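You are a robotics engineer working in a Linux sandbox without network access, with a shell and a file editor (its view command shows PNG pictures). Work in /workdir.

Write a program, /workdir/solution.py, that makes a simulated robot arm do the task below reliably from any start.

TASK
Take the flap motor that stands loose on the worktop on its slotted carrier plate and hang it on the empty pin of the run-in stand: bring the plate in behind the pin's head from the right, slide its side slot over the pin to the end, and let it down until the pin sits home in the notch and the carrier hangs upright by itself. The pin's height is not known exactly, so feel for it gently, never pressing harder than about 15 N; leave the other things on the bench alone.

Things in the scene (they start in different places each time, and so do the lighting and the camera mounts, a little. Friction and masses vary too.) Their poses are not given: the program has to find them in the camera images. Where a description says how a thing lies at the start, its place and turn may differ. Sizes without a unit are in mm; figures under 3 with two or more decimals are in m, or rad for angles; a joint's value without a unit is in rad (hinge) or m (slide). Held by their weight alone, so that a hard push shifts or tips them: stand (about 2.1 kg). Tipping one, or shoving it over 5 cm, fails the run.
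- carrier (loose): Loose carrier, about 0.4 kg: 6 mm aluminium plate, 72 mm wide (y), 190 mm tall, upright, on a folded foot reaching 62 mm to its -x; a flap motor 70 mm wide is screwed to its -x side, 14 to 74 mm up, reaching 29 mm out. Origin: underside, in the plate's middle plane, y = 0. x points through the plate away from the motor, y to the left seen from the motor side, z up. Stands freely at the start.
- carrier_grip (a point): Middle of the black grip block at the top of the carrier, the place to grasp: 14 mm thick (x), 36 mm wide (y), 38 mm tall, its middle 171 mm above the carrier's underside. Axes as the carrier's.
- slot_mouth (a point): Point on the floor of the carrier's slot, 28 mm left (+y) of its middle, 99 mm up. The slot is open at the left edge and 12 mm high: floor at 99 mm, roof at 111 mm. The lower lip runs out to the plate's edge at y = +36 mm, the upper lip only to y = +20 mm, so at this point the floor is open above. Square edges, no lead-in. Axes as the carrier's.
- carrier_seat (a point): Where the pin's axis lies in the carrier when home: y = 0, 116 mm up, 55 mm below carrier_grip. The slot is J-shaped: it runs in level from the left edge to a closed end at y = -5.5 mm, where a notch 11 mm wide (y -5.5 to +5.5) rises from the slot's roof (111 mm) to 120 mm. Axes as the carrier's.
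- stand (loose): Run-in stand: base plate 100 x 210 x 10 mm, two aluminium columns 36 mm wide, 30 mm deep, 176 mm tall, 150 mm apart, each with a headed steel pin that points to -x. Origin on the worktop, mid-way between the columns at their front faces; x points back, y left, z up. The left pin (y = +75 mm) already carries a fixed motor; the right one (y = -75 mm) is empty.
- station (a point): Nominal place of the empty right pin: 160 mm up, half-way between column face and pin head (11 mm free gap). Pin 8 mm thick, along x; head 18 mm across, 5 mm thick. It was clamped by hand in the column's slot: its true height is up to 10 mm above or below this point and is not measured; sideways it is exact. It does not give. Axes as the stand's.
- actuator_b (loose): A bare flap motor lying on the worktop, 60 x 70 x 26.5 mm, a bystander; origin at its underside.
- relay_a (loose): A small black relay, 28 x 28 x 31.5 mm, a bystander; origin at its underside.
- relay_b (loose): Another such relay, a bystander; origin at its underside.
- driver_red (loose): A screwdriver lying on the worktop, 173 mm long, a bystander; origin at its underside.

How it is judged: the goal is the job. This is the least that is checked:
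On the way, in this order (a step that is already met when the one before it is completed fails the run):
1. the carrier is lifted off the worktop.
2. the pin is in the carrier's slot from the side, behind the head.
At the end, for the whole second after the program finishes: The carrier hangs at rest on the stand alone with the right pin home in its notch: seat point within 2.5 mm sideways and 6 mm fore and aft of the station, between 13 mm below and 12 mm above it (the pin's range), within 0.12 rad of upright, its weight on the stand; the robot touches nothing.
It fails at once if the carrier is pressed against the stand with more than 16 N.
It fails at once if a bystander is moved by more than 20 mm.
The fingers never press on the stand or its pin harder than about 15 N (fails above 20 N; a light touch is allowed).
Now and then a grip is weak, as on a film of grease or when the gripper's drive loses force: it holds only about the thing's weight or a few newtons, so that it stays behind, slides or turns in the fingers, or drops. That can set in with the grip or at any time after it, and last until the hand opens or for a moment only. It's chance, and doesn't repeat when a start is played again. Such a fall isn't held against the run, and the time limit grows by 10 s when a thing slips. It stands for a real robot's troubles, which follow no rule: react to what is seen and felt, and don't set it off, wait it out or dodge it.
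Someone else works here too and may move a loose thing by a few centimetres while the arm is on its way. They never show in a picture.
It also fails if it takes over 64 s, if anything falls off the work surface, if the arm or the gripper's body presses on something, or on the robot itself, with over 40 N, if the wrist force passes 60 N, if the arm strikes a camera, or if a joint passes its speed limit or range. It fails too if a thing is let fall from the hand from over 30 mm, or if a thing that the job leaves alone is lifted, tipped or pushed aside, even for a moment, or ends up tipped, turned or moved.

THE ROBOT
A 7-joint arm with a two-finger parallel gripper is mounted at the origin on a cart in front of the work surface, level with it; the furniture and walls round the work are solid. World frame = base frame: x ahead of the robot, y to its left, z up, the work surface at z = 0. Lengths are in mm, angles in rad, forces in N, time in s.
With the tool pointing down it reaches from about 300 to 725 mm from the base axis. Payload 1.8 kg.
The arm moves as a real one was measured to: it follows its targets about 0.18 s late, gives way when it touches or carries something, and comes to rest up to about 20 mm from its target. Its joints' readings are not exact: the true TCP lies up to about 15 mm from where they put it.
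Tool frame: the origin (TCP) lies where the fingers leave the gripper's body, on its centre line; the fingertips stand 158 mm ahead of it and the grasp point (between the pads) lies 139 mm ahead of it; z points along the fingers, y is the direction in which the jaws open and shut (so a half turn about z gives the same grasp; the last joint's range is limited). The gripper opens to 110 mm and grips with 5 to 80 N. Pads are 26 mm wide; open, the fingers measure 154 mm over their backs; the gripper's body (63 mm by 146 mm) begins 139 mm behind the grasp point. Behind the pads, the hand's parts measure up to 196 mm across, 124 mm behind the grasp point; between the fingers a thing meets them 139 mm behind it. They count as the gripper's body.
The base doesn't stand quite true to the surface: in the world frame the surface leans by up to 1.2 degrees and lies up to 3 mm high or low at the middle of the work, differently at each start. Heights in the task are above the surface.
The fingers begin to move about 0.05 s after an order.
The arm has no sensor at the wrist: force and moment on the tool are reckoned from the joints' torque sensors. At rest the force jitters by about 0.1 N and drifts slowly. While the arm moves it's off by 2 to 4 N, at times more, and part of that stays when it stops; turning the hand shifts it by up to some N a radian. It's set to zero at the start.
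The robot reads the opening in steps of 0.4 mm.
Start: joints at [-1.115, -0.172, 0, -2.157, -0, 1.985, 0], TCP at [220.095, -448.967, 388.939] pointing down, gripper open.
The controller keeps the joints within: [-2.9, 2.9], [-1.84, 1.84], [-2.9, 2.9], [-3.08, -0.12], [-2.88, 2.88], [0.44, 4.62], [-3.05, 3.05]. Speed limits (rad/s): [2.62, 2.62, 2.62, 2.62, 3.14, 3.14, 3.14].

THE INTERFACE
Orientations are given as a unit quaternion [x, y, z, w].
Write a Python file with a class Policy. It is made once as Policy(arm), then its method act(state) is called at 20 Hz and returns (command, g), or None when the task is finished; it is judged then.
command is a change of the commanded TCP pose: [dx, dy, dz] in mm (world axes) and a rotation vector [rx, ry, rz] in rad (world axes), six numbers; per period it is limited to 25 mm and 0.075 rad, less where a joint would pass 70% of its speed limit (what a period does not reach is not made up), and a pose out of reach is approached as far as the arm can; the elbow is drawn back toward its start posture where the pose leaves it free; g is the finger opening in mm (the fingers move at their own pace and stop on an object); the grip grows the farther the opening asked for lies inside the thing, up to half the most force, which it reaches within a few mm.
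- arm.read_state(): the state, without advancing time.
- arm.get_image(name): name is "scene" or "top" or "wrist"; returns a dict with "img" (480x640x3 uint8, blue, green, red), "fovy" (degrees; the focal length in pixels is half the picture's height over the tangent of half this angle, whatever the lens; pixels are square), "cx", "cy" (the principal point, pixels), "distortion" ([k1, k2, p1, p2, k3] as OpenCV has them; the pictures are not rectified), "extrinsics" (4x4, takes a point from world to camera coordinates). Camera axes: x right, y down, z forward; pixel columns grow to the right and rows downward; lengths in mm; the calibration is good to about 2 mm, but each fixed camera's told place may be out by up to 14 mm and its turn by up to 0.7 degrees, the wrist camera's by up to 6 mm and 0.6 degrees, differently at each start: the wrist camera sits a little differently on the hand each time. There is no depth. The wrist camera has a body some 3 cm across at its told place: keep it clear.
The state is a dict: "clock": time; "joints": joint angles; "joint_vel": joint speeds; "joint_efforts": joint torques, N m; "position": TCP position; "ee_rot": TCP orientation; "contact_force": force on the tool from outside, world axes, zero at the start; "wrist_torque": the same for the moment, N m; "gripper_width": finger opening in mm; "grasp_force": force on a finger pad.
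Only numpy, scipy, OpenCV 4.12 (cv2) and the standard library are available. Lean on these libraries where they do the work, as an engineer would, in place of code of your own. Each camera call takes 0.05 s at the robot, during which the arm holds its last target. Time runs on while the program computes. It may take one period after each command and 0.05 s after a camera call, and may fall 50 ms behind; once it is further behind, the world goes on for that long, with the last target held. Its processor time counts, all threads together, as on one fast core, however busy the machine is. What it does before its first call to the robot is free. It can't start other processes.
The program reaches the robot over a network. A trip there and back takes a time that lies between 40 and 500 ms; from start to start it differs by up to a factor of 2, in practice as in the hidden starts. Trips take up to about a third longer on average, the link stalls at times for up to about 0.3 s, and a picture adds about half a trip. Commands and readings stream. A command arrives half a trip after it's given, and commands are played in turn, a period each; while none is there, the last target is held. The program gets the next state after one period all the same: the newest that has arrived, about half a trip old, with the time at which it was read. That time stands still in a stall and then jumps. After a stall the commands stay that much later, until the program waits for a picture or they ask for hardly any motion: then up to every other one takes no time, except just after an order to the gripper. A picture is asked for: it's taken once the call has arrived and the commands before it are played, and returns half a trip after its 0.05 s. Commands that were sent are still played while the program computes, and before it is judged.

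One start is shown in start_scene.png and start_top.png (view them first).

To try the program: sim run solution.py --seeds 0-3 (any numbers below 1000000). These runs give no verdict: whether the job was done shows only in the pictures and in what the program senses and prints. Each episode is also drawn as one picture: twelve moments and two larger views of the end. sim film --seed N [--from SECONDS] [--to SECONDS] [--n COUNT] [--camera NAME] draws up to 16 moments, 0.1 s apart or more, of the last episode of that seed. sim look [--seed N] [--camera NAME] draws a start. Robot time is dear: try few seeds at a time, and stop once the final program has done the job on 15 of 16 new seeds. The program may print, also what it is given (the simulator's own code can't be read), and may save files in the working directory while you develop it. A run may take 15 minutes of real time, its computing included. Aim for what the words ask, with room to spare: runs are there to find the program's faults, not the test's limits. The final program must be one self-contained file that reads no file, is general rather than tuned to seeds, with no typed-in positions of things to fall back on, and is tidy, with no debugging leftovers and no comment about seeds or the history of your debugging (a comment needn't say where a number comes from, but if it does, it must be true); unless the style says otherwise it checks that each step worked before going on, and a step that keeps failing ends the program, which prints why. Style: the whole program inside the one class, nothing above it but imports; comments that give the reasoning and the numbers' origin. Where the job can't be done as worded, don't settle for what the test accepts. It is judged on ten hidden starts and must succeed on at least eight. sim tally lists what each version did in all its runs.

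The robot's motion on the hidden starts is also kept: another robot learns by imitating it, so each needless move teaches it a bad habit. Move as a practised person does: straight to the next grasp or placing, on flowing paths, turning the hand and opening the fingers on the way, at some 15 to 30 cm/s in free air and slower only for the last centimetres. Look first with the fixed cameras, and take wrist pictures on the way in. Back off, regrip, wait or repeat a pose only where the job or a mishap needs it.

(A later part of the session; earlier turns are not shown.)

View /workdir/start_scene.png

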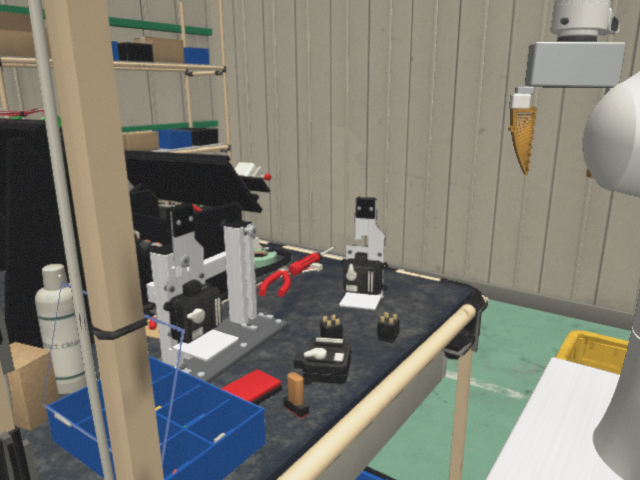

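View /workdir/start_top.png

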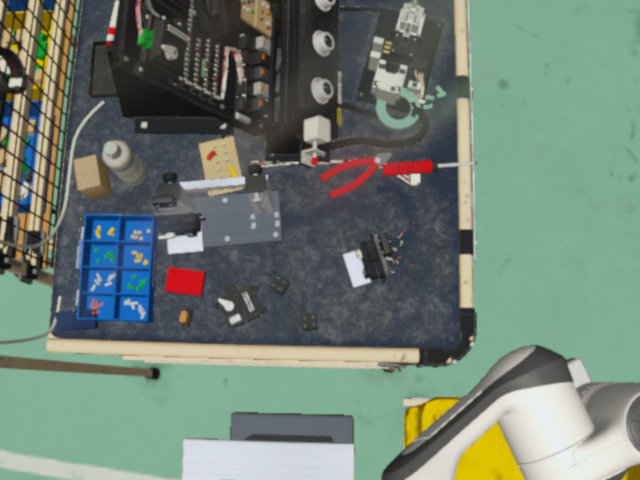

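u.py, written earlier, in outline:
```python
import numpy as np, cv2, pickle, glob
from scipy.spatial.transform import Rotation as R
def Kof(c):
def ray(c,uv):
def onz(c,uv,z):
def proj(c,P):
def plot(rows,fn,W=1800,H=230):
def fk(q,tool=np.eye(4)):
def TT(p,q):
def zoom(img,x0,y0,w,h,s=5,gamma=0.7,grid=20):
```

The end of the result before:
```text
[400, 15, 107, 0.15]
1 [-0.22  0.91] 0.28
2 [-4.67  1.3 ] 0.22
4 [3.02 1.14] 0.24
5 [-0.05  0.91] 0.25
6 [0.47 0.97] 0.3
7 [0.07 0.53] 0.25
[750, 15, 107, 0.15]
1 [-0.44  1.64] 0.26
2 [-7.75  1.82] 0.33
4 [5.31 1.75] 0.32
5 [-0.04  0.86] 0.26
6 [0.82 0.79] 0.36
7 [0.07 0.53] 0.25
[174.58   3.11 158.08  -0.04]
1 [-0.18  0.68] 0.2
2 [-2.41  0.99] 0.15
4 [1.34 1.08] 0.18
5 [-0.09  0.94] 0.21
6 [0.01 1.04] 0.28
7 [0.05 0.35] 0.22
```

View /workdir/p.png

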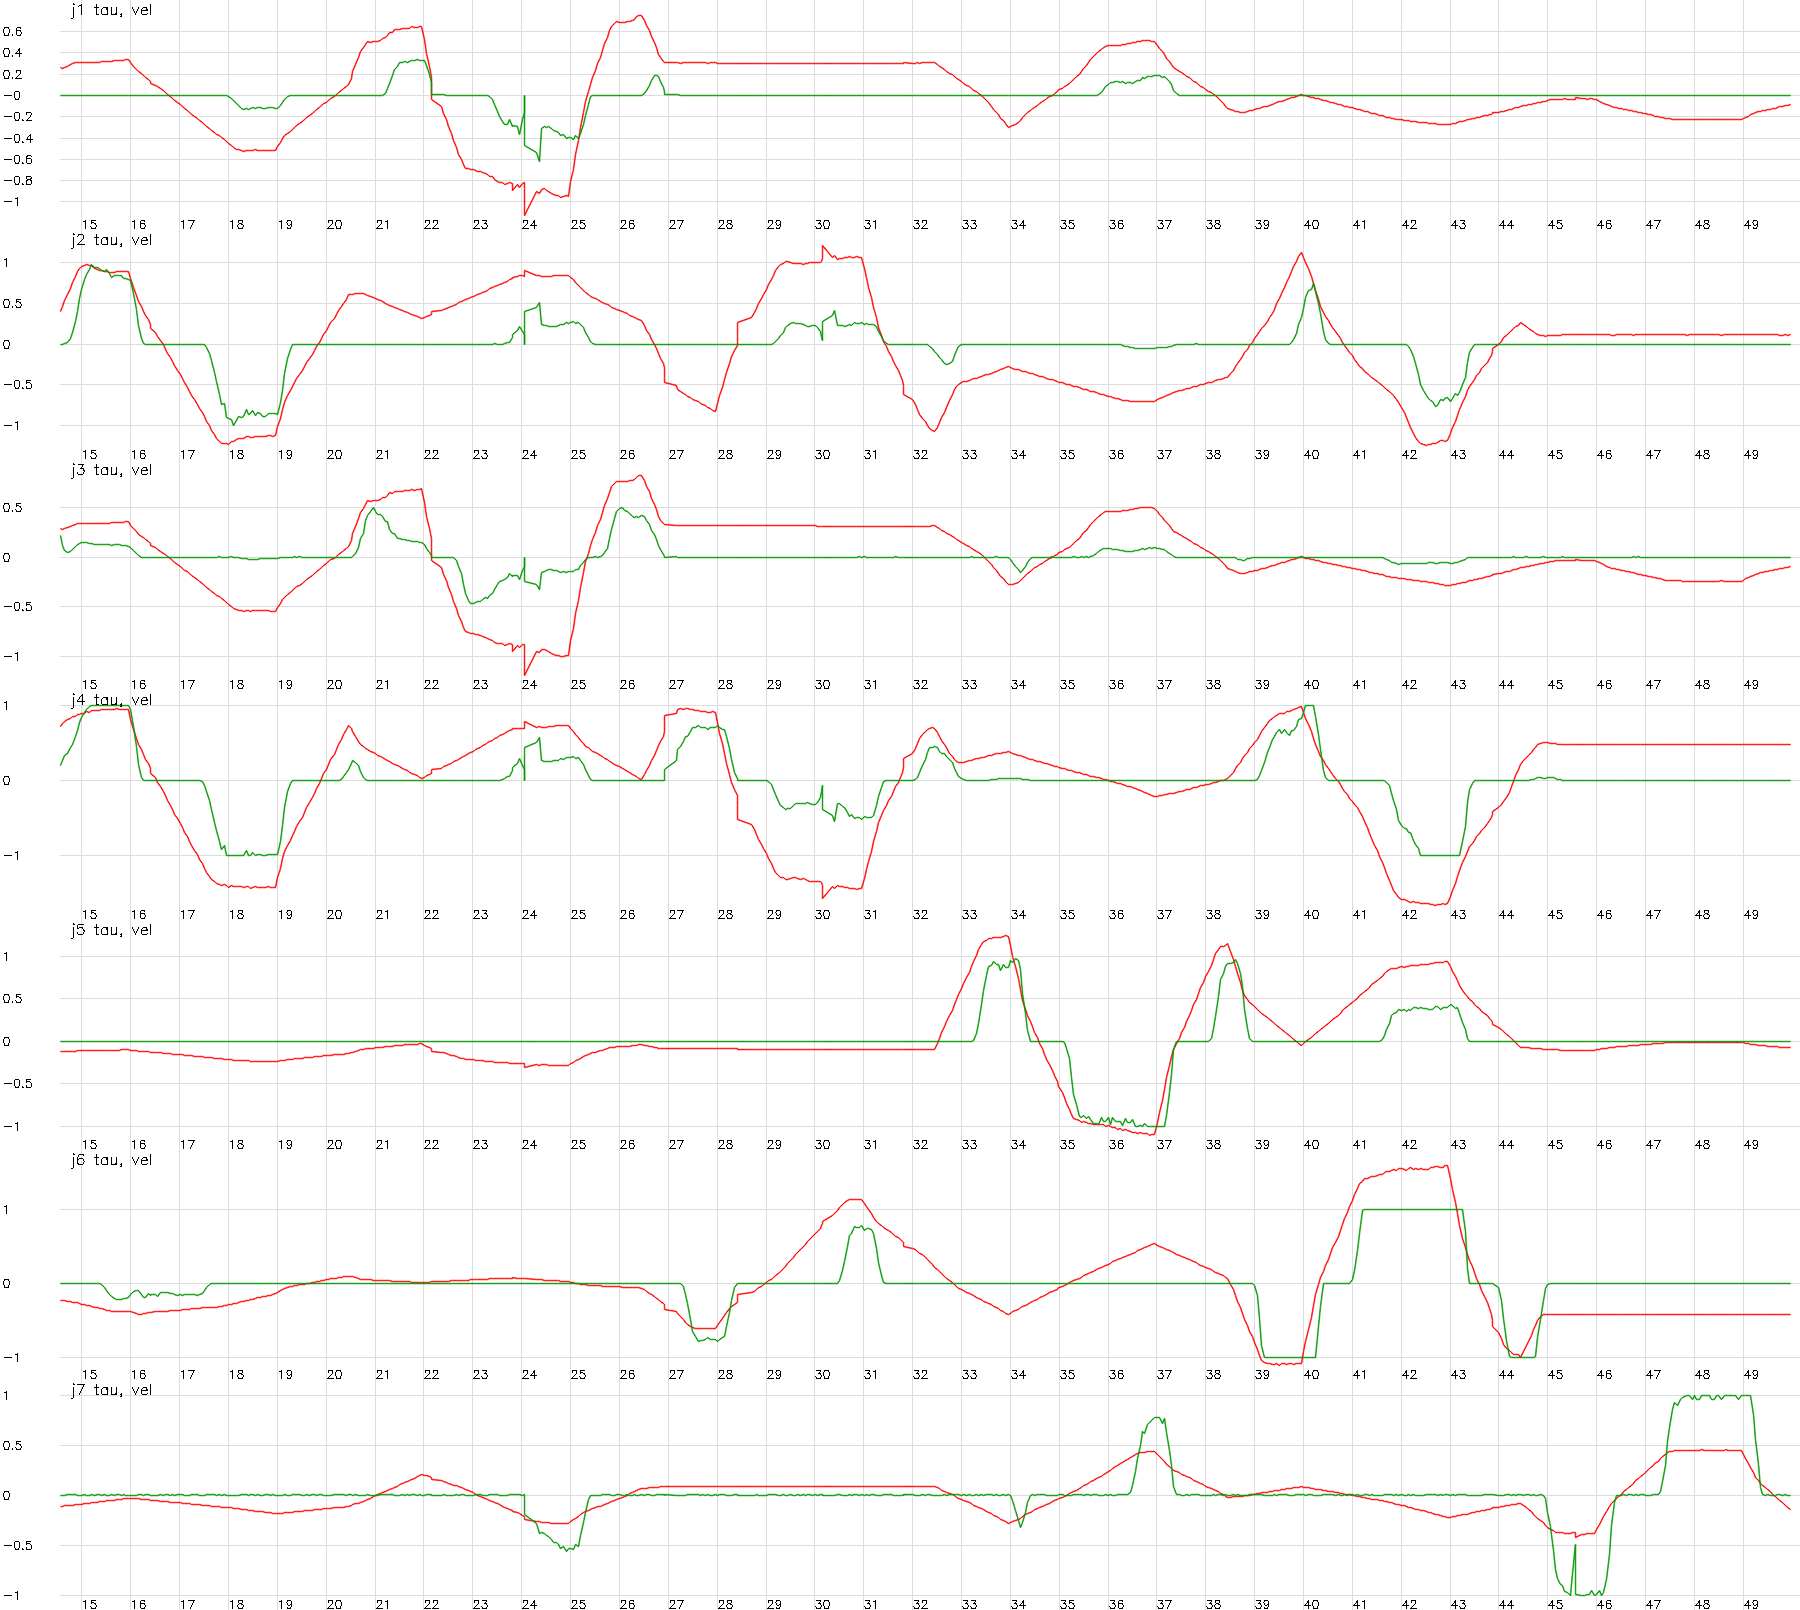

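```bash
cd /workdir; which gcc cc g++; cat > armsim.py <<'E'
from u import *
Kq=np.array([40,30,50,25,35,25,10.]);Dq=np.array([4,6,5,5,3,2,1.])
FL=np.eye(4);FL[2,3]=107
Q0=np.array([-1.115,-0.172,0,-2.157,0,1.985,0])
def frames(q):
    T=np.eye(4);out=[]
    for (a,d,al),t in zip(DH,q):
        ca,sa,c,s=np.cos(al),np.sin(al),np.cos(t),np.sin(t)
        T=T@np.array([[c,-s,0,a/1000],[s*ca,c*ca,-sa,-d*sa/1000],[s*sa,c*sa,ca,d*ca/1000],[0,0,0,1]]);out.append(T)
    return np.array(out)
MS=[(2,3.2,(.027,.039,-.066)),(3,3.6,(-.053,.104,.027)),(4,1.2,(-.012,.041,-.038)),(5,1.7,(.06,-.014,-.01)),(6,.74,(0,0,.06)),(6,1.2,(0,0,.17))]
def jac(F,p,n=7):
    J=np.zeros((6,7)); Z=F[:n,:3,2]; J[:3,:n]=np.cross(Z,p-F[:n,:3,3]).T; J[3:,:n]=Z.T; return J
class Arm:
    def __init__(s,q,f=(.5,1.1,.5,1.05,.75,.7,.4),w=4.5,kx=400,kr=15,arm=0.15,dsc=1):
        s.q=np.array(q,float);s.v=np.zeros(7);s.qc=s.q.copy();s.f=np.array(f);s.w=w;s.kx=np.array([kx]*3+[kr]*3);s.arm=arm;s.dsc=dsc
    def ik(s,p,Rm):
        for k in range(3):
            T,J=fk(s.qc,TOOL);J[:3]/=1000;e=np.r_[(p-T[:3,3])/1000,R.from_matrix(Rm@T[:3,:3].T).as_rotvec()];Ji=np.linalg.pinv(J)
            s.qc=s.qc+Ji@e+(0.05*(np.eye(7)-Ji@J)@((Q0-s.qc)*[0,0,1,0,0,0,0]) if k==0 else 0)
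    def step(s,p,Rm,dt=0.05,n=5):
        q0=s.qc.copy(); s.ik(p,Rm); F=frames(s.q); J=jac(F,(F[6]@[0,0,.107,1])[:3])
        M=np.eye(7)*s.arm
        for l,m,c in MS:
            j=jac(F,(F[l]@np.r_[c,1])[:3],l+1); M+=m*j[:3].T@j[:3]+0.006*m*j[3:].T@j[3:]
        K=J.T@(s.kx[:,None]*J)+np.diag(Kq); D=s.dsc*(J.T@(np.array([37,37,37,2,2,2])[:,None]*J)+np.diag(Dq)); h=dt/n; A=M+h*D+h*h*K/2
        for k in range(n):
            qc=q0+(s.qc-q0)*(k+1)/n
            b=M@s.v+h*(K@(qc-s.q)-s.w*J[2]); v=s.v.copy()
            for it in range(12):
                for i in range(7):
                    r=b[i]-A[i]@v+A[i,i]*v[i]; v[i]=np.sign(r)*max(abs(r)-h*s.f[i],0)/A[i,i]
            s.v=v; s.q=s.q+h*v
        return fk(s.q,TOOL)[0]
if __name__=='__main__':
    L,P=pickle.load(open('d/ex2.pkl','rb')); t=np.array([l[0]['clock'] for l in L]); i0=np.searchsorted(t,13.5); L=L[i0:]; t=t[i0:]
    a=Arm(L[0][0]['joints'],w=8.3); a.ik(L[0][1],R.from_quat(L[0][2]).as_matrix())
    S=[];Mm=[]
    for i,l in enumerate(L):
        l2=L[max(i-2,0)]; T=a.step(l2[1],R.from_quat(l2[2]).as_matrix()); r0=R.from_quat(L[0][2]).inv()
        S.append(np.r_[T[:3,3]+194*T[:3,2],(R.from_matrix(T[:3,:3])*r0).as_rotvec()]); T=TT(l[0]['position'],l[0]['ee_rot']); Mm.append(np.r_[T[:3,3]+194*T[:3,2],(R.from_matrix(T[:3,:3])*r0).as_rotvec()])
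    S=np.array(S)[25:];Mm=np.array(Mm)[25:]
    plot([('ax%d real, sim'%k,t[25:],np.c_[Mm[:,k],S[:,k]]) for k in range(6)],'p.png')
E
time python3 armsim.py
```

View /workdir/p.png

```text
which: no gcc in (/usr/local/sbin:/usr/local/bin:/usr/sbin:/usr/bin:/sbin:/bin)
which: no cc in (/usr/local/sbin:/usr/local/bin:/usr/sbin:/usr/bin:/sbin:/bin)
which: no g++ in (/usr/local/sbin:/usr/local/bin:/usr/sbin:/usr/bin:/sbin:/bin)

real	0m2.389s
user	0m2.755s
sys	0m0.125s
```

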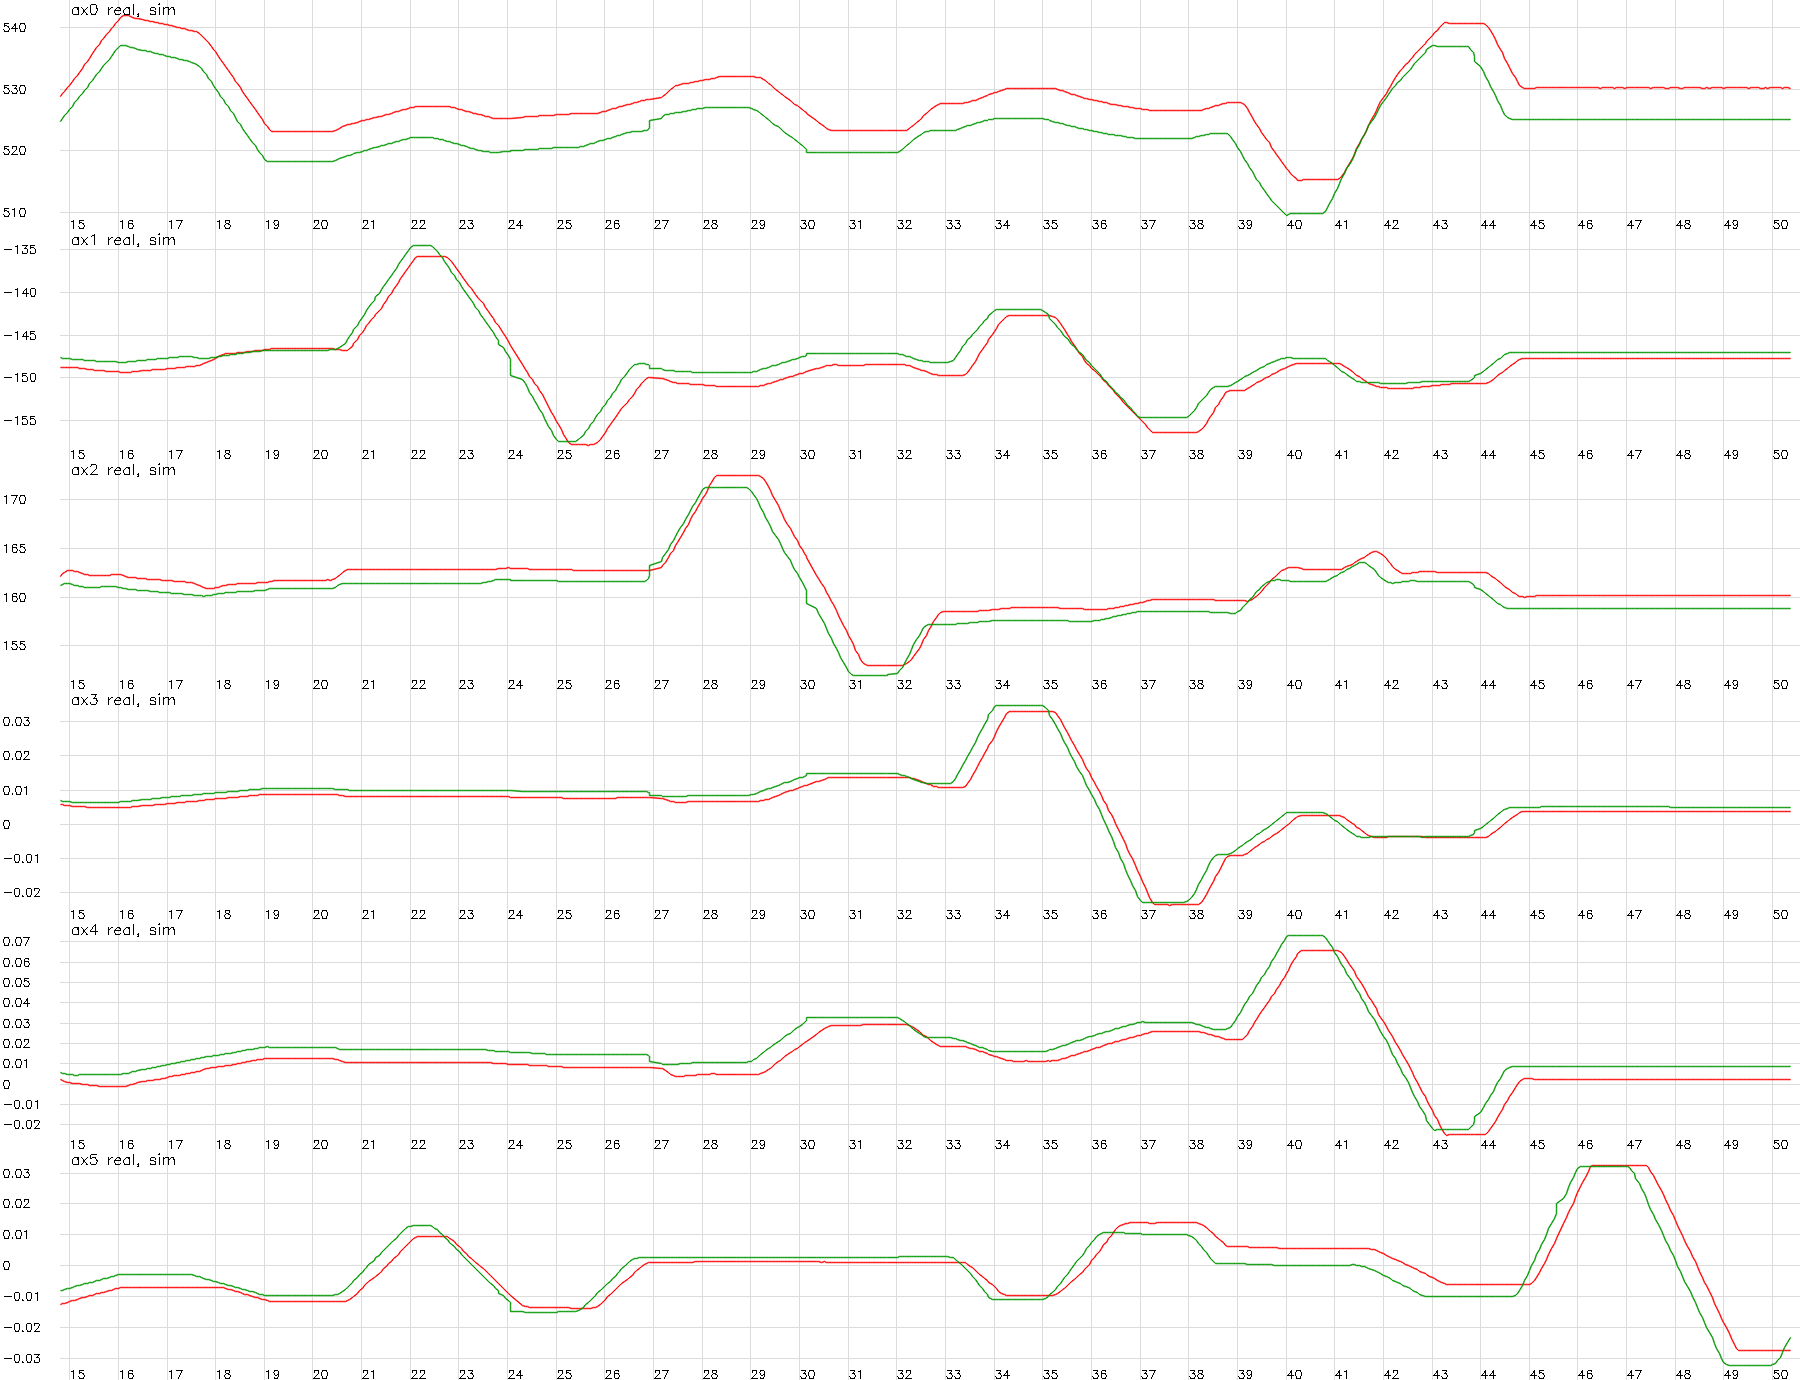

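```bash
cd /workdir; export OMP_NUM_THREADS=1 OPENBLAS_NUM_THREADS=1; cat > tune.py <<'E'
from armsim import *
from multiprocessing import Pool
F0=np.array([.5,1.1,.5,1.05,.75,.7,.4])
def down(psi): return R.from_euler('z',psi)*R.from_euler('x',np.pi)
def run(seed,ki=2.,kr=1.,al=.8,w0=.002,Tv=.3,sm=.5,lag=5,wr=1.,show=False):
    rg=np.random.default_rng(seed); yaw=rg.uniform(-.15,.15); r=down(np.pi/2+yaw); Rs=R.from_euler('z',yaw).as_matrix(); pin=np.array([rg.uniform(520,570),rg.uniform(-40,30),160])
    a=Arm(Q0+[1,0,0,0,0,0,-1.5],f=F0*rg.uniform(.7,1.3,7),w=8.3+rg.uniform(-1,1)); lat=rg.integers(1,4)
    b=rg.uniform(-4,4,3)
    way=[((-60+b[0],-170,0),0),((b[0],-85+b[1],b[2]),1.5),((b[0],-85+b[1],b[2]),.2),((0,-62,0),.7),((0,-28,0),1.3),((0,-28,8),1.),((0,-28,6),.3),((0,1.5,6),1.5),((0,0,-5),1.2),((0,0,-5),.5)]
    ref=[];ph=[]
    for k,((p0,_),(p1,T)) in enumerate(zip(way,way[1:])):
        n=int(T*20)
        for i in range(1,n+1):
            u=i/n; u=u*u*(3-2*u) if k==0 else u; ref.append(pin+Rs@(np.array(p0)+(np.array(p1)-p0)*u)); ph.append(k)
    c=np.array([0,0,194.]); tp=ref[0]-r.apply(c)+[0,0,16]
    for i in range(5): a.ik(tp,r.as_matrix())
    a.q=a.qc.copy()
    for i in range(10): a.step(tp,r.as_matrix())
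    I=np.array([0,0,.016+rg.uniform(-.002,.002),0,0,0]); I[:2]=rg.uniform(-.003,.003,2); comp=np.zeros(6); hist=[a.q.copy()]*5; E=[];C=[]
    for i,p in enumerate(ref):
        q=hist[-1-lat]; F=frames(q); Rm=F[6][:3,:3]; pm=(F[6]@[0,0,.1905+.194,1])[:3]
        pl=ref[max(i-lag,0)]; e=np.r_[pl/1000-pm,R.from_matrix(r.as_matrix()@Rm.T).as_rotvec()]
        v=np.r_[(p-ref[max(i-1,0)])*20/1000,0,0,0]; sp=np.linalg.norm(p-pl)/lag*20
        I+=0.05*e*np.r_[[ki]*3,[kr]*3]/(1+(sp/50)**2)
        J=jac(F,pm); Jf=jac(F,(F[6]@[0,0,.107,1])[:3]); K=Jf.T@(a.kx[:,None]*Jf)+np.diag(Kq)
        w=np.linalg.pinv(J)@(e*[1,1,1,wr,wr,wr]+Tv*v)
        comp+=sm*(J@np.linalg.solve(K,al*F0*np.tanh(w/w0))-comp)
        d=I+comp; rc=R.from_rotvec(d[3:])*r; T=a.step(p+d[:3]*1000-rc.apply(c),rc.as_matrix()); hist.append(a.q.copy())
        E.append(np.r_[Rs.T@(T[:3,3]+194*T[:3,2]-ref[max(i-lag+lat+1,0)]),R.from_matrix(T[:3,:3]@r.as_matrix().T).as_rotvec()]); C.append(d)
    E=np.array(E);ph=np.array(ph);C=np.array(C)
    if show: t=np.arange(len(E))/20; plot([('e',t,np.clip(E[:,:3],-6,6)),('r',t,E[:,3:]),('c',t,C[:,:3]*1000),('cr',t,C[:,3:]),('ph',t,ph)],'p.png')
    m=(ph>=3)&(ph<=6)
    return np.r_[abs(E[m,0]).max(),abs(E[m,2]).max(),abs(E[ph==6,2]).max(),abs(E[-1,:3]).max(),abs(E[m,3:]).max()*100,np.abs(np.diff(C[m,:3],axis=0)).mean()*1000]
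def ev(kw): 
    o=np.array([run(s,**kw) for s in range(14)]); return kw,o.mean(0).round(2),o.max(0).round(2)
if __name__=='__main__':
    import sys
    for x in Pool(4).map(ev,eval(sys.argv[1])): print(*x)
E
python3 tune.py "[dict(al=0),dict(al=0,ki=3),{},dict(al=.6),dict(al=1),dict(w0=.005),dict(w0=.01),dict(ki=1),dict(ki=3),dict(Tv=.15),dict(Tv=.6),dict(sm=1),dict(sm=.25),dict(wr=.2),dict(wr=0),dict(kr=.3)]"
```

```text
{'al': 0} [5.24 2.75 1.1  2.35 1.15 0.11] [10.44  4.98  2.23  7.55  1.68  0.14]
{'al': 0, 'ki': 3} [5.49 2.67 1.4  1.39 1.31 0.15] [11.11  4.43  4.08  3.39  1.75  0.34]
{} [2.71 1.7  1.26 0.58 0.68 0.2 ] [4.67 3.24 2.08 0.97 1.12 0.27]
{'al': 0.6} [3.79 1.97 1.05 0.81 0.81 0.16] [7.86 3.45 1.84 1.29 1.18 0.21]
{'al': 1} [2.11 1.54 1.15 0.73 0.73 0.24] [3.54 2.49 2.18 2.09 1.13 0.43]
{'w0': 0.005} [2.99 1.92 1.23 0.96 0.69 0.16] [4.86 3.09 1.78 1.53 1.1  0.2 ]
{'w0': 0.01} [3.21 1.8  0.9  1.35 0.69 0.12] [6.18 3.5  1.55 2.43 0.97 0.15]
{'ki': 1} [2.27 1.9  0.94 1.08 0.66 0.17] [3.73 2.96 1.53 1.89 1.12 0.23]
{'ki': 3} [2.93 2.03 1.61 0.62 0.79 0.24] [5.04 3.47 3.47 1.06 1.27 0.39]
{'Tv': 0.15} [2.68 1.84 1.25 0.69 0.7  0.19] [4.58 3.43 1.91 1.3  1.44 0.26]
{'Tv': 0.6} [2.71 1.47 1.02 0.72 0.72 0.2 ] [5.04 2.95 1.87 1.72 1.11 0.26]
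{'sm': 1} [2.8  1.99 1.28 0.72 0.69 0.24] [4.65 3.29 1.96 1.34 1.1  0.32]
{'sm': 0.25} [2.84 1.68 1.14 0.55 0.7  0.17] [4.74 3.18 2.01 1.14 1.13 0.23]
{'wr': 0.2} [2.36 1.58 1.17 0.83 0.81 0.21] [4.76 2.18 2.12 2.2  1.22 0.26]
{'wr': 0} [3.06 1.62 1.1  0.87 0.79 0.23] [6.21 2.87 2.26 2.26 1.14 0.27]
{'kr': 0.3} [3.52 2.16 1.55 0.84 1.21 0.16] [7.26 4.23 2.87 1.81 1.57 0.24]
```

```bash
cd /workdir; export OMP_NUM_THREADS=1 OPENBLAS_NUM_THREADS=1; python3 -c "
from tune import *
for s in range(14): print(s,run(s,ki=1.5,al=.9,wr=.5).round(2))
run(3,ki=1.5,al=.9,wr=.5,show=True)"
```

View /workdir/p.png

```text
0 [1.99 1.18 1.18 0.98 1.08 0.2 ]
1 [3.06 1.81 0.97 0.35 0.61 0.2 ]
2 [1.29 1.39 1.39 0.72 0.71 0.25]
3 [2.33 1.56 1.56 0.36 0.85 0.32]
4 [1.66 1.37 0.33 0.83 1.14 0.15]
5 [1.79 1.2  1.06 0.31 0.46 0.18]
6 [1.79 1.8  1.11 1.52 0.92 0.21]
7 [1.49 0.54 0.34 0.58 0.47 0.2 ]
8 [1.62 1.41 1.31 1.39 0.46 0.17]
9 [2.62 2.42 1.73 0.56 0.55 0.24]
10 [1.4  2.09 1.02 0.79 0.97 0.21]
11 [2.61 1.02 0.34 0.65 0.81 0.26]
12 [1.78 1.44 0.56 0.74 0.33 0.23]
13 [2.13 1.3  0.7  0.38 0.92 0.15]
```

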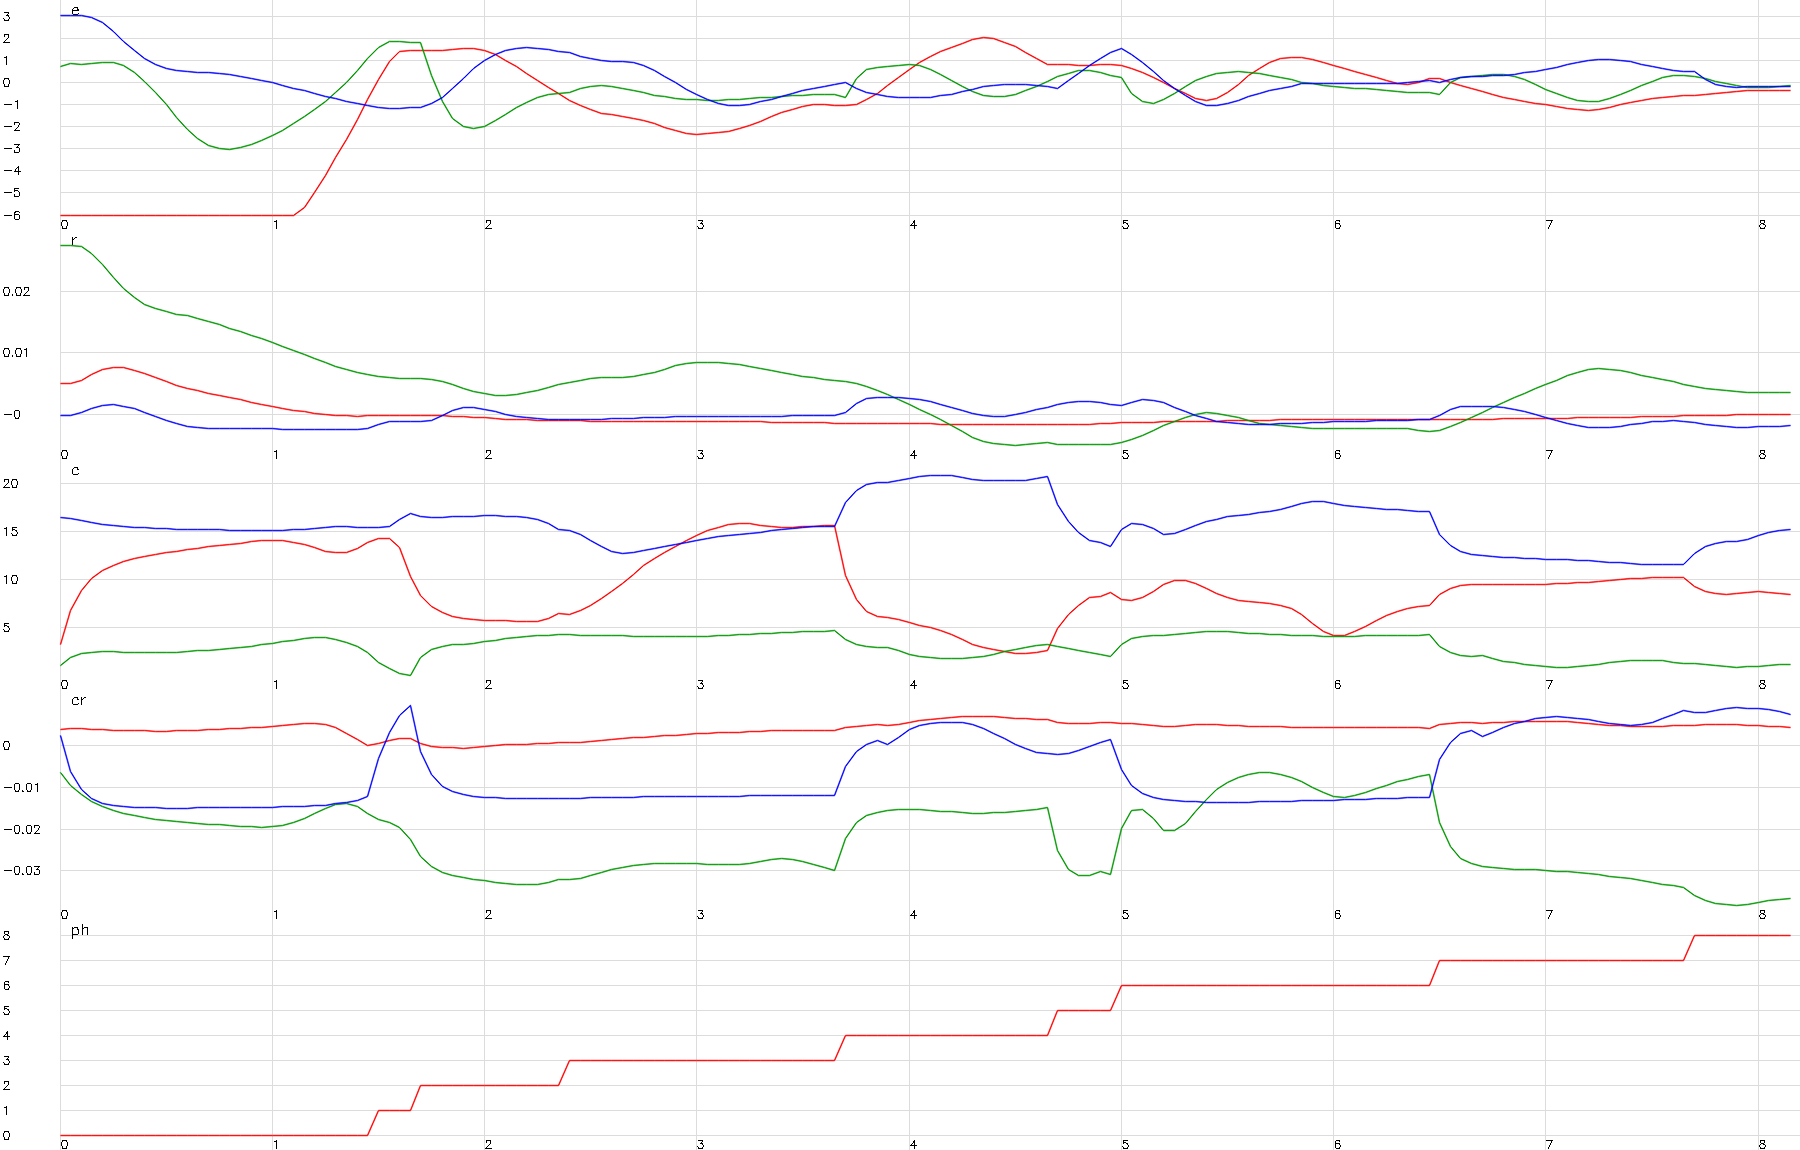

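```bash
cd /workdir; python3 -c "
from u import *
L,P=pickle.load(open('d/ex2.pkl','rb'))
w=lambda i:P[i]['wrist']['img']
cv2.imwrite('a.png',np.vstack([np.hstack([zoom(w(1),190,160,180,200),zoom(w(6),190,160,180,200)]),np.hstack([zoom(P[4]['scene']['img'],300,90,180,200),zoom(P[6]['scene']['img'],200,130,180,200)])]))
"
```

View /workdir/a.png

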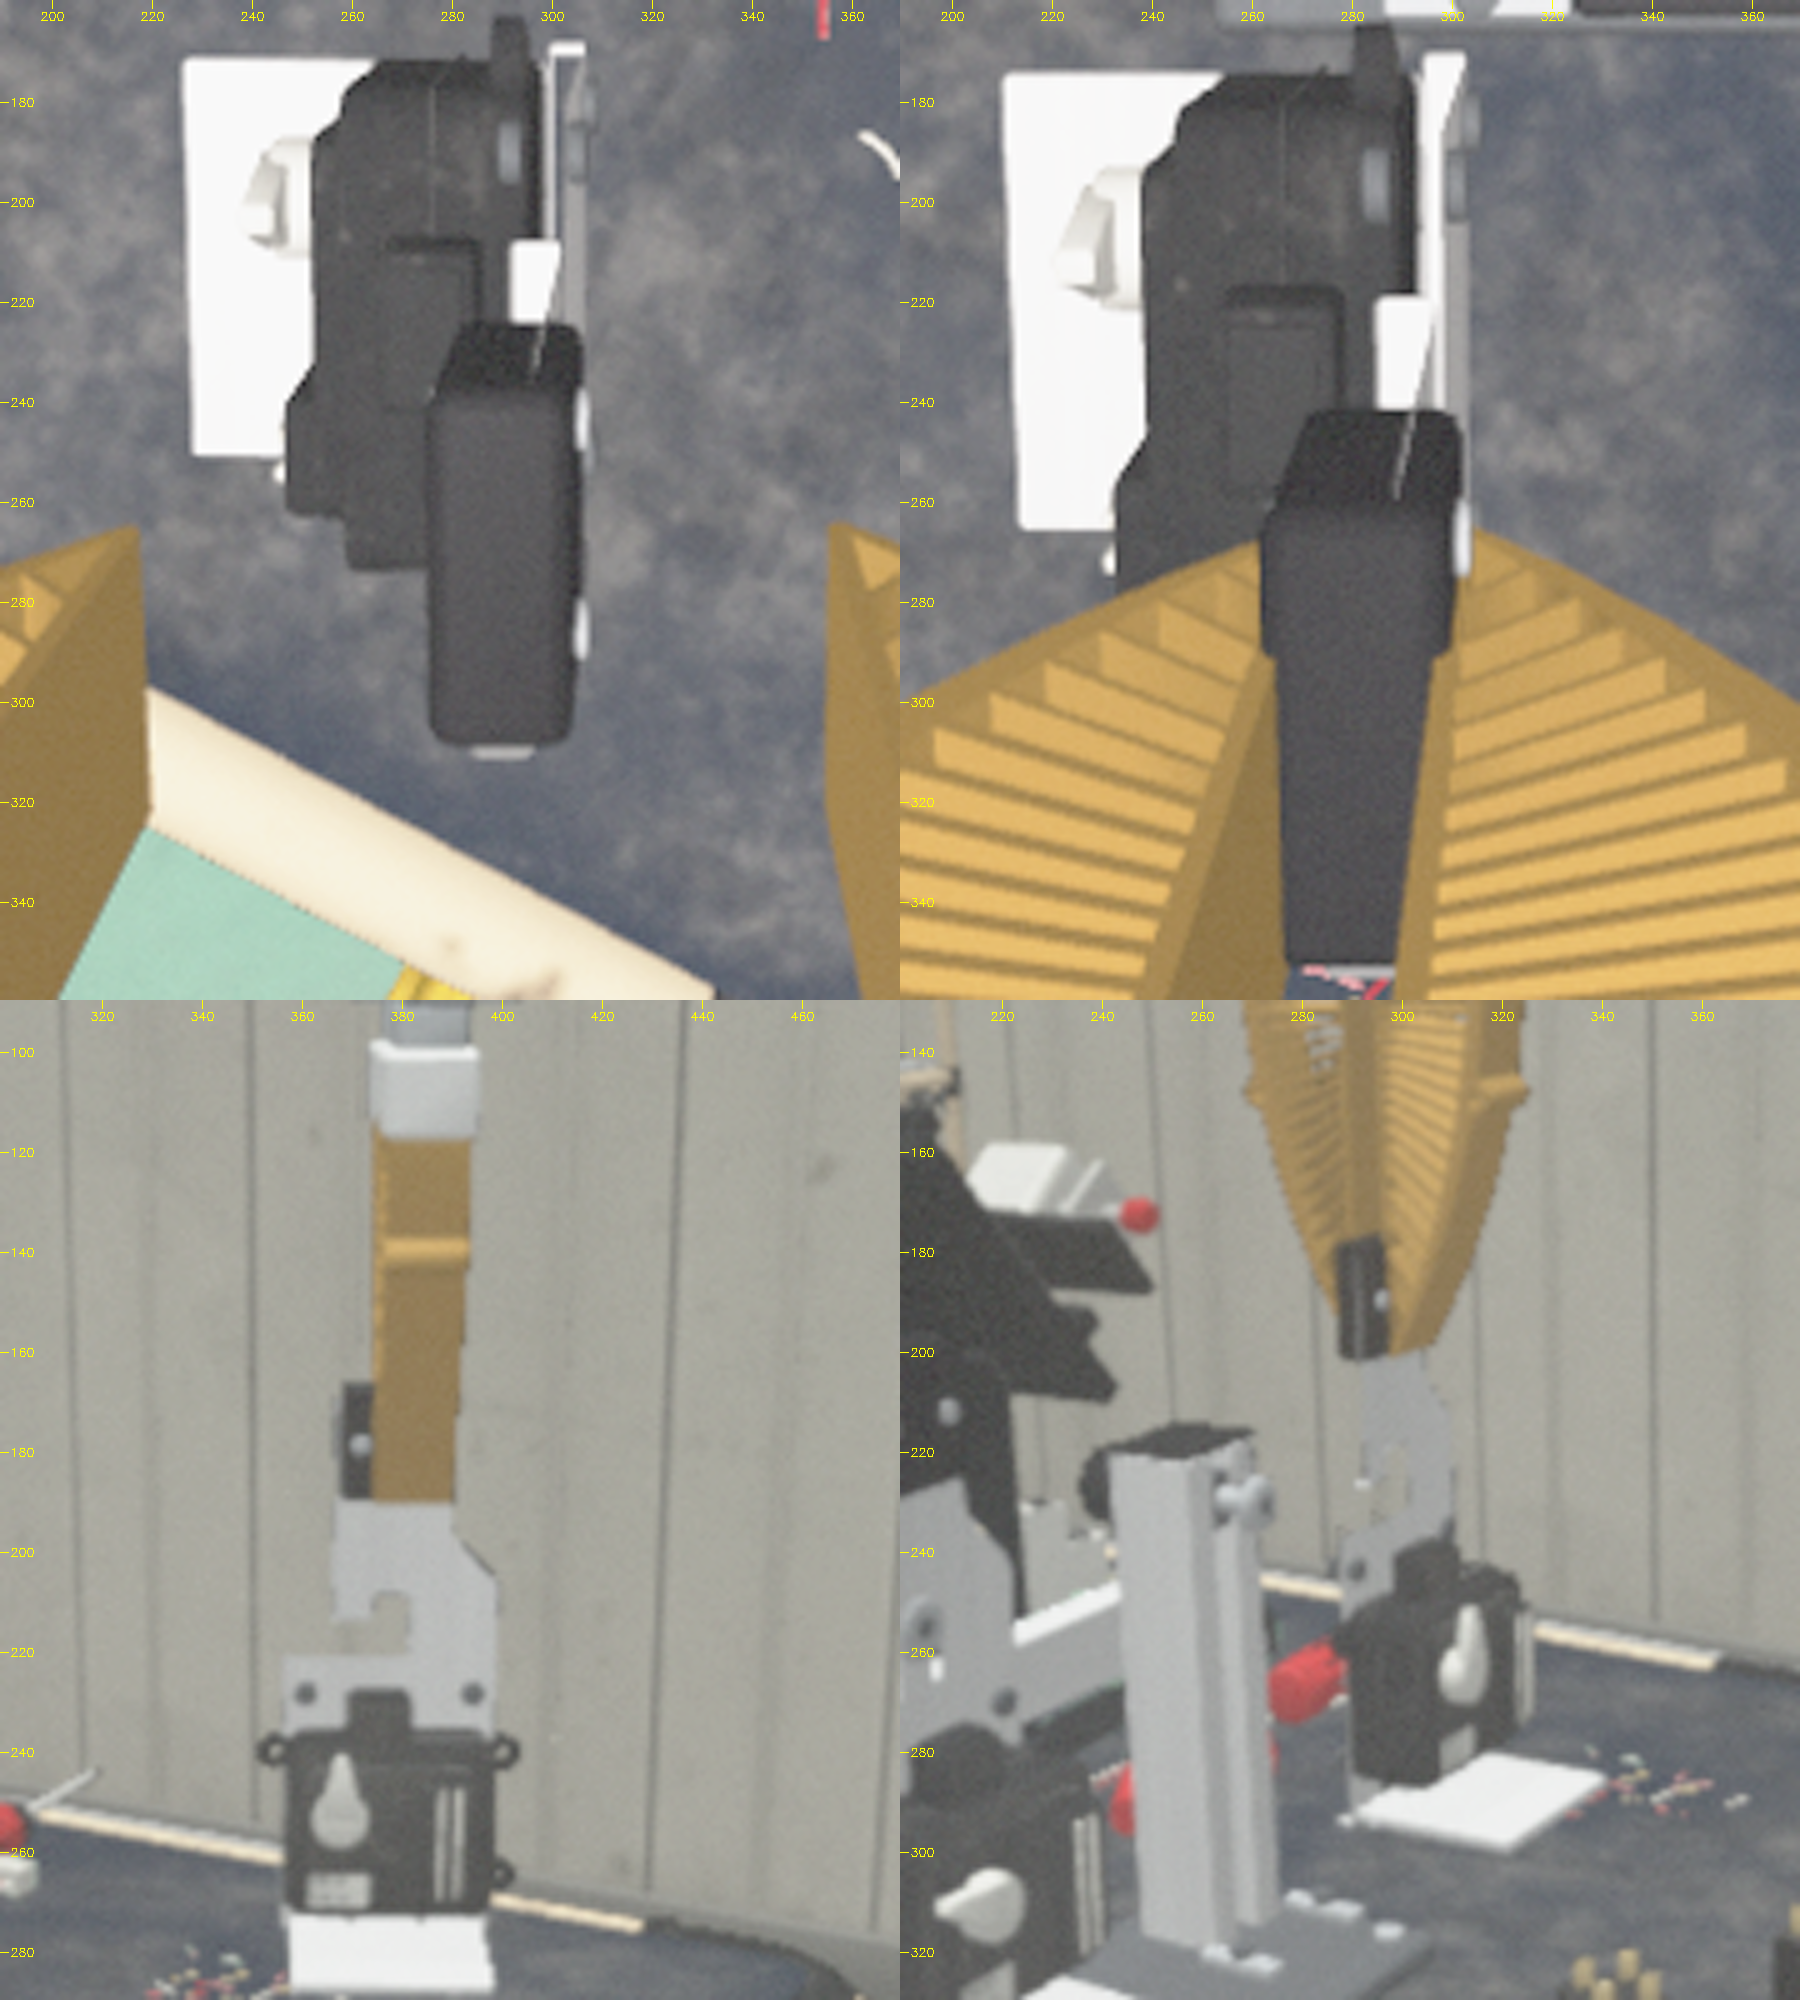

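```bash
cd /workdir; cat > ba.py <<'E'
from u import *
from scipy.optimize import least_squares
np.set_printoptions(suppress=True,precision=2,linewidth=150)
L,P=pickle.load(open('d/ex1.pkl','rb')); L2,P2=pickle.load(open('d/ex2.pkl','rb'))
cams={i:P[i]['wrist'] for i in range(1,15)}; cams.update({20+i:P2[i]['wrist'] for i in range(9)})
obs={'c0':{8:(304,200.5),7:(245,64.5),12:(331.5,87.5),26:(325,78),27:(378,175),9:(297,276)},
'c1':{8:(360,204),7:(292,28),12:(330,24),26:(392,78),27:(444,175)},
'c2':{8:(300,268),7:(289,124.5),12:(405,85),26:(325,162),27:(378,254),25:(338,86),10:(281,428)},
'c3':{7:(335,89.5),12:(405.5,22),26:(392,162),27:(441,254),25:(405,84),10:(335,432)},
'l2':{10:(305,152.5),12:(27,95),13:(322,246)},'l3':{10:(364,157),12:(24,33)},
's0':{8:(254.7,216),7:(259.3,158),12:(371,152),26:(267,151),25:(273,108),10:(247,318),14:(369,66)},
's1':{8:(260,102),7:(188,63),12:(258,155),26:(264,20),27:(301,80),10:(255,211),14:(350,183)},
's2':{12:(253,58),26:(370,20),27:(405,80),14:(258,170),11:(408,188)},
't0':{8:(275.5,164),12:(315.5,134.5),26:(286,89),27:(322,147)},
't1':{8:(308,175.5),12:(324.5,99),27:(358,156)},
't2':{7:(275,149),25:(293,109),12:(372.5,133.5)},
't3':{7:(307.5,135.5),25:(331,118),12:(382,97.5)},
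'b0':{7:(258,175),8:(242,228),12:(384,164),25:(260,125)},
'b1':{7:(352,104),25:(389,119)},
'x0':{7:(352,81),12:(390,12),26:(405,158),25:(417,91)},
'x1':{7:(334,94),8:(357,252),26:(386,157)},
'f0':{5:(276,194.5),4:(220,203.5),12:(447,239),21:(226,171)},'f1':{5:(320,259),4:(267.5,266),12:(478,303),21:(228,251)},
'p0':{5:(341,148),4:(282,155),12:(513,202),21:(306.5,168)},
'q0':{5:(353.5,187.5),4:(274.5,198),6:(233,301),12:(575.5,253),21:(291.5,207.5)},
'q1':{5:(362,183),4:(282.5,191),6:(241.5,296),12:(584,248.5),21:(301.5,207.5)},
'F0':{10:(216,158),11:(282,126),12:(199,195)},'F1':{10:(221,65),11:(286,32),12:(114,197)},
}
del obs['l3']
names=list(obs); ids=sorted({i for o in obs.values() for i in o})
def tri(o):
    A=np.zeros((3,3));b=np.zeros(3)
    for i,uv in o.items():
        c,d=ray(cams[i],uv); d=d[0]/np.linalg.norm(d); M=np.eye(3)-np.outer(d,d);A+=M;b+=M@c
    return np.linalg.solve(A,b)
def D(x):
    T=np.eye(4);T[:3,:3]=R.from_rotvec(x[:3]/500).as_matrix();T[:3,3]=x[3:];return T
def res(x):
    h=x[:6]; d=x[6:6+6*len(ids)].reshape(-1,6); X=x[6+6*len(ids):].reshape(-1,3); r=[]
    C={i:dict(cams[i],extrinsics=D(d[k])@D(h)@cams[i]['extrinsics']) for k,i in enumerate(ids)}
    for n,p in zip(names,X):
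        for i,uv in obs[n].items(): r+=list((proj(C[i],p)[0]-uv)/.5)
    return np.r_[r,h/4,d.ravel()/.7]
o=least_squares(res,np.r_[np.zeros(6+6*len(ids)),np.ravel([tri(obs[n]) for n in names])],loss='soft_l1',max_nfev=40)
x=o.x;print(x[:6],np.abs(o.fun).mean());print(x[6:6+6*len(ids)].reshape(-1,6)); X=dict(zip(names,x[6+6*len(ids):].reshape(-1,3)))
A=np.array([X[k] for k in ('c0','c1','c2','c3','l2')]); B=np.array([(0,-57,176),(30,-57,176),(0,-93,176),(30,-93,176),(0,57,176.)])
zz=np.cross(X['s2']-X['s1'],X['s1']-X['s0']); print('normal',zz/np.linalg.norm(zz))
yy=X['l2']-X['c2']; a=np.arctan2(-yy[0],yy[1]); Rs=R.from_euler('z',a); t=A.mean(0)-Rs.apply(B.mean(0)); print(a,t)
for n in names: print(n,X[n],Rs.inv().apply(X[n]-t))
yy=X['f0']-X['f1']; a=np.arctan2(-yy[0],yy[1]); Rs=R.from_euler('z',a); t=(X['f0']+X['f1'])/2-Rs.apply([-62,0,3]); print(a,t)
for n in ('f0','f1','p0','q0','q1'): print(n,Rs.inv().apply(X[n]-t))
c=cams[21]; st=P2[1]['st']; T=TT(st['position'],st['ee_rot'])
tips=np.array([(13,30,158,1),(-13,30,158,1),(13,-30,158,1),(-13,-30,158,1)])@T.T
print(proj(c,tips[:,:3]),proj(dict(c,extrinsics=D(x[:6])@c['extrinsics']),tips[:,:3]))
E
python3 ba.py
```

```text
[-1.64 -4.57 -8.5   4.42  3.98  2.17] 0.5992939214348139
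[[ -0.05  -0.01  -0.11   0.12   0.16   0.05]
 [ -0.06   0.     0.02   0.11  -0.21   0.02]
 [  0.18  -0.05   0.04  -0.07  -0.27   0.01]
 [ -0.23  -0.     0.13   0.16   0.54   0.49]
 [ -0.16   0.1    0.12  -0.34   0.02   0.09]
 [  0.08   0.11  -0.     0.2   -0.15   0.02]
 [  0.31  -0.41   0.29   0.45   0.6    0.07]
 [ -0.33   0.27   0.08   0.46   0.34   0.35]
 [  0.41   0.13  -0.25   0.06   0.17  -1.67]
 [  0.38  -0.06   0.    -0.14 -10.41   0.01]
 [ -0.17  -0.     0.13   0.02   0.25  -0.16]
 [ -0.09  -0.14  -0.05  -0.27  -0.17  -0.08]
 [ -0.27   0.     0.    -0.31   0.13   0.38]
 [  0.03   0.08  -0.18  -0.25  -0.24  -0.17]
 [  0.01  -0.18  -0.35  -0.04  -0.12  -0.28]]
normal [-0.    0.01  1.  ]
0.04127656026597061 [546.87  34.44  21.4 ]
c0 [549.51 -22.85 182.62] [  0.28 -57.35 161.22]
c1 [579.11 -21.83 183.27] [ 29.89 -57.56 161.87]
c2 [550.84 -59.18 185.66] [  0.1  -93.71 164.26]
c3 [580.35 -58.29 185.21] [ 29.62 -94.03 163.81]
l2 [544.51  94.04 250.23] [  0.1   59.64 228.83]
s0 [509.43 -61.9   19.4 ] [-41.39 -94.71  -2.  ]
s1 [506.32  31.61  18.23] [-40.63  -1.16  -3.17]
s2 [582.96  34.2   18.28] [36.06 -1.73 -3.11]
t0 [523.35 -16.48  23.04] [-25.6  -49.91   1.64]
t1 [550.93 -23.01  23.67] [  1.69 -57.57   2.28]
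t2 [524.33 -62.57  18.76] [-26.52 -95.99  -2.64]
t3 [552.81 -69.03  21.11] [   1.67 -103.63   -0.29]
b0 [499.15 -73.75  15.34] [ -52.14 -106.13   -6.05]
b1 [596.28 -69.63  22.22] [  45.07 -106.02    0.82]
x0 [594.71 -57.93 136.14] [ 43.99 -94.27 114.74]
x1 [584.08 -58.21 137.8 ] [ 33.35 -94.11 116.41]
f0 [ 432.3  -132.86    6.19] [-121.38 -162.43  -15.21]
f1 [ 373.39 -164.46    6.58] [-181.54 -191.58  -14.82]
p0 [ 465.67 -189.65    4.59] [ -90.37 -220.55  -16.8 ]
q0 [ 448.2  -190.5   117.85] [-107.87 -220.68   96.45]
q1 [ 451.08 -196.03  117.63] [-105.21 -226.33   96.24]
F0 [477.79  73.52  54.95] [-67.4   41.9   33.55]
F1 [474.83 140.28  50.3 ] [-67.61 108.72  28.9 ]
-1.0784016172652855 [ 432.15 -203.3     3.39]
f0 [-62.    33.42   2.8 ]
f1 [-62.   -33.42   3.2 ]
p0 [ 3.82 35.99  1.21]
q0 [ -3.69  20.19 114.46]
q1 [  2.55  20.12 114.25]
[[350.47 251.64]
 [349.72 308.3 ]
 [212.73 251.47]
 [215.2  308.12]] [[355.78 261.78]
 [355.77 317.73]
 [219.16 264.  ]
 [222.29 320.01]]
```

```bash
cd /workdir; sed -i "s/,13:(322,246)//; s/'b1':{7:(352,104),25:(389,119)}/'b1':{7:(352,104),25:(389,118)}/" ba.py; python3 ba.py | tail -38
```

```text
normal [-0.    0.01  1.  ]
0.03249955790222079 [547.62  34.46  19.55]
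c0 [549.56 -22.89 180.71] [  0.08 -57.38 161.16]
c1 [579.17 -21.88 181.37] [ 29.71 -57.34 161.83]
c2 [550.89 -59.26 183.74] [  0.23 -93.77 164.2 ]
c3 [580.4  -58.37 183.28] [ 29.75 -93.85 163.74]
l2 [545.91  93.78 248.62] [  0.23  59.34 229.08]
s0 [509.43 -61.93  17.6 ] [-41.3  -95.1   -1.94]
s1 [506.38  31.53  16.99] [-41.3   -1.59  -2.56]
s2 [582.91  34.12  17.06] [35.27 -1.49 -2.49]
t0 [523.38 -16.49  21.71] [-25.88 -50.14   2.16]
t1 [550.94 -22.97  22.03] [  1.46 -57.51   2.49]
t2 [524.37 -62.85  17.06] [-26.39 -96.51  -2.49]
t3 [552.8  -69.31  20.62] [   1.81 -103.89    1.07]
b0 [499.17 -73.74  13.59] [ -51.93 -106.57   -5.95]
b1 [597.92 -69.05   6.45] [  46.92 -105.09  -13.1 ]
x0 [594.8  -58.01 133.91] [ 44.16 -93.96 114.36]
x1 [584.09 -58.23 136.08] [ 33.44 -93.83 116.53]
f0 [ 432.3  -132.76    4.24] [-120.69 -163.39  -15.3 ]
f1 [ 373.4  -164.35    4.63] [-180.59 -193.05  -14.92]
p0 [ 465.67 -189.55    2.64] [ -89.18 -221.23  -16.9 ]
q0 [ 448.2  -190.46  115.92] [-106.67 -221.57   96.37]
q1 [ 451.08 -195.99  115.7 ] [-103.97 -227.19   96.15]
F0 [478.02  73.37  54.31] [-68.29  41.15  34.77]
F1 [475.11 139.85  49.99] [-69.04 107.68  30.45]
-1.078523131284984 [ 432.15 -203.19    1.43]
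f0 [-62.    33.42   2.81]
f1 [-62.   -33.42   3.19]
p0 [ 3.82 35.99  1.21]
q0 [ -3.64  20.16 114.48]
q1 [  2.6   20.09 114.26]
[[350.47 251.64]
 [349.72 308.3 ]
 [212.73 251.47]
 [215.2  308.12]] [[356.02 262.95]
 [356.02 319.35]
 [218.24 265.19]
 [221.41 321.64]]
```

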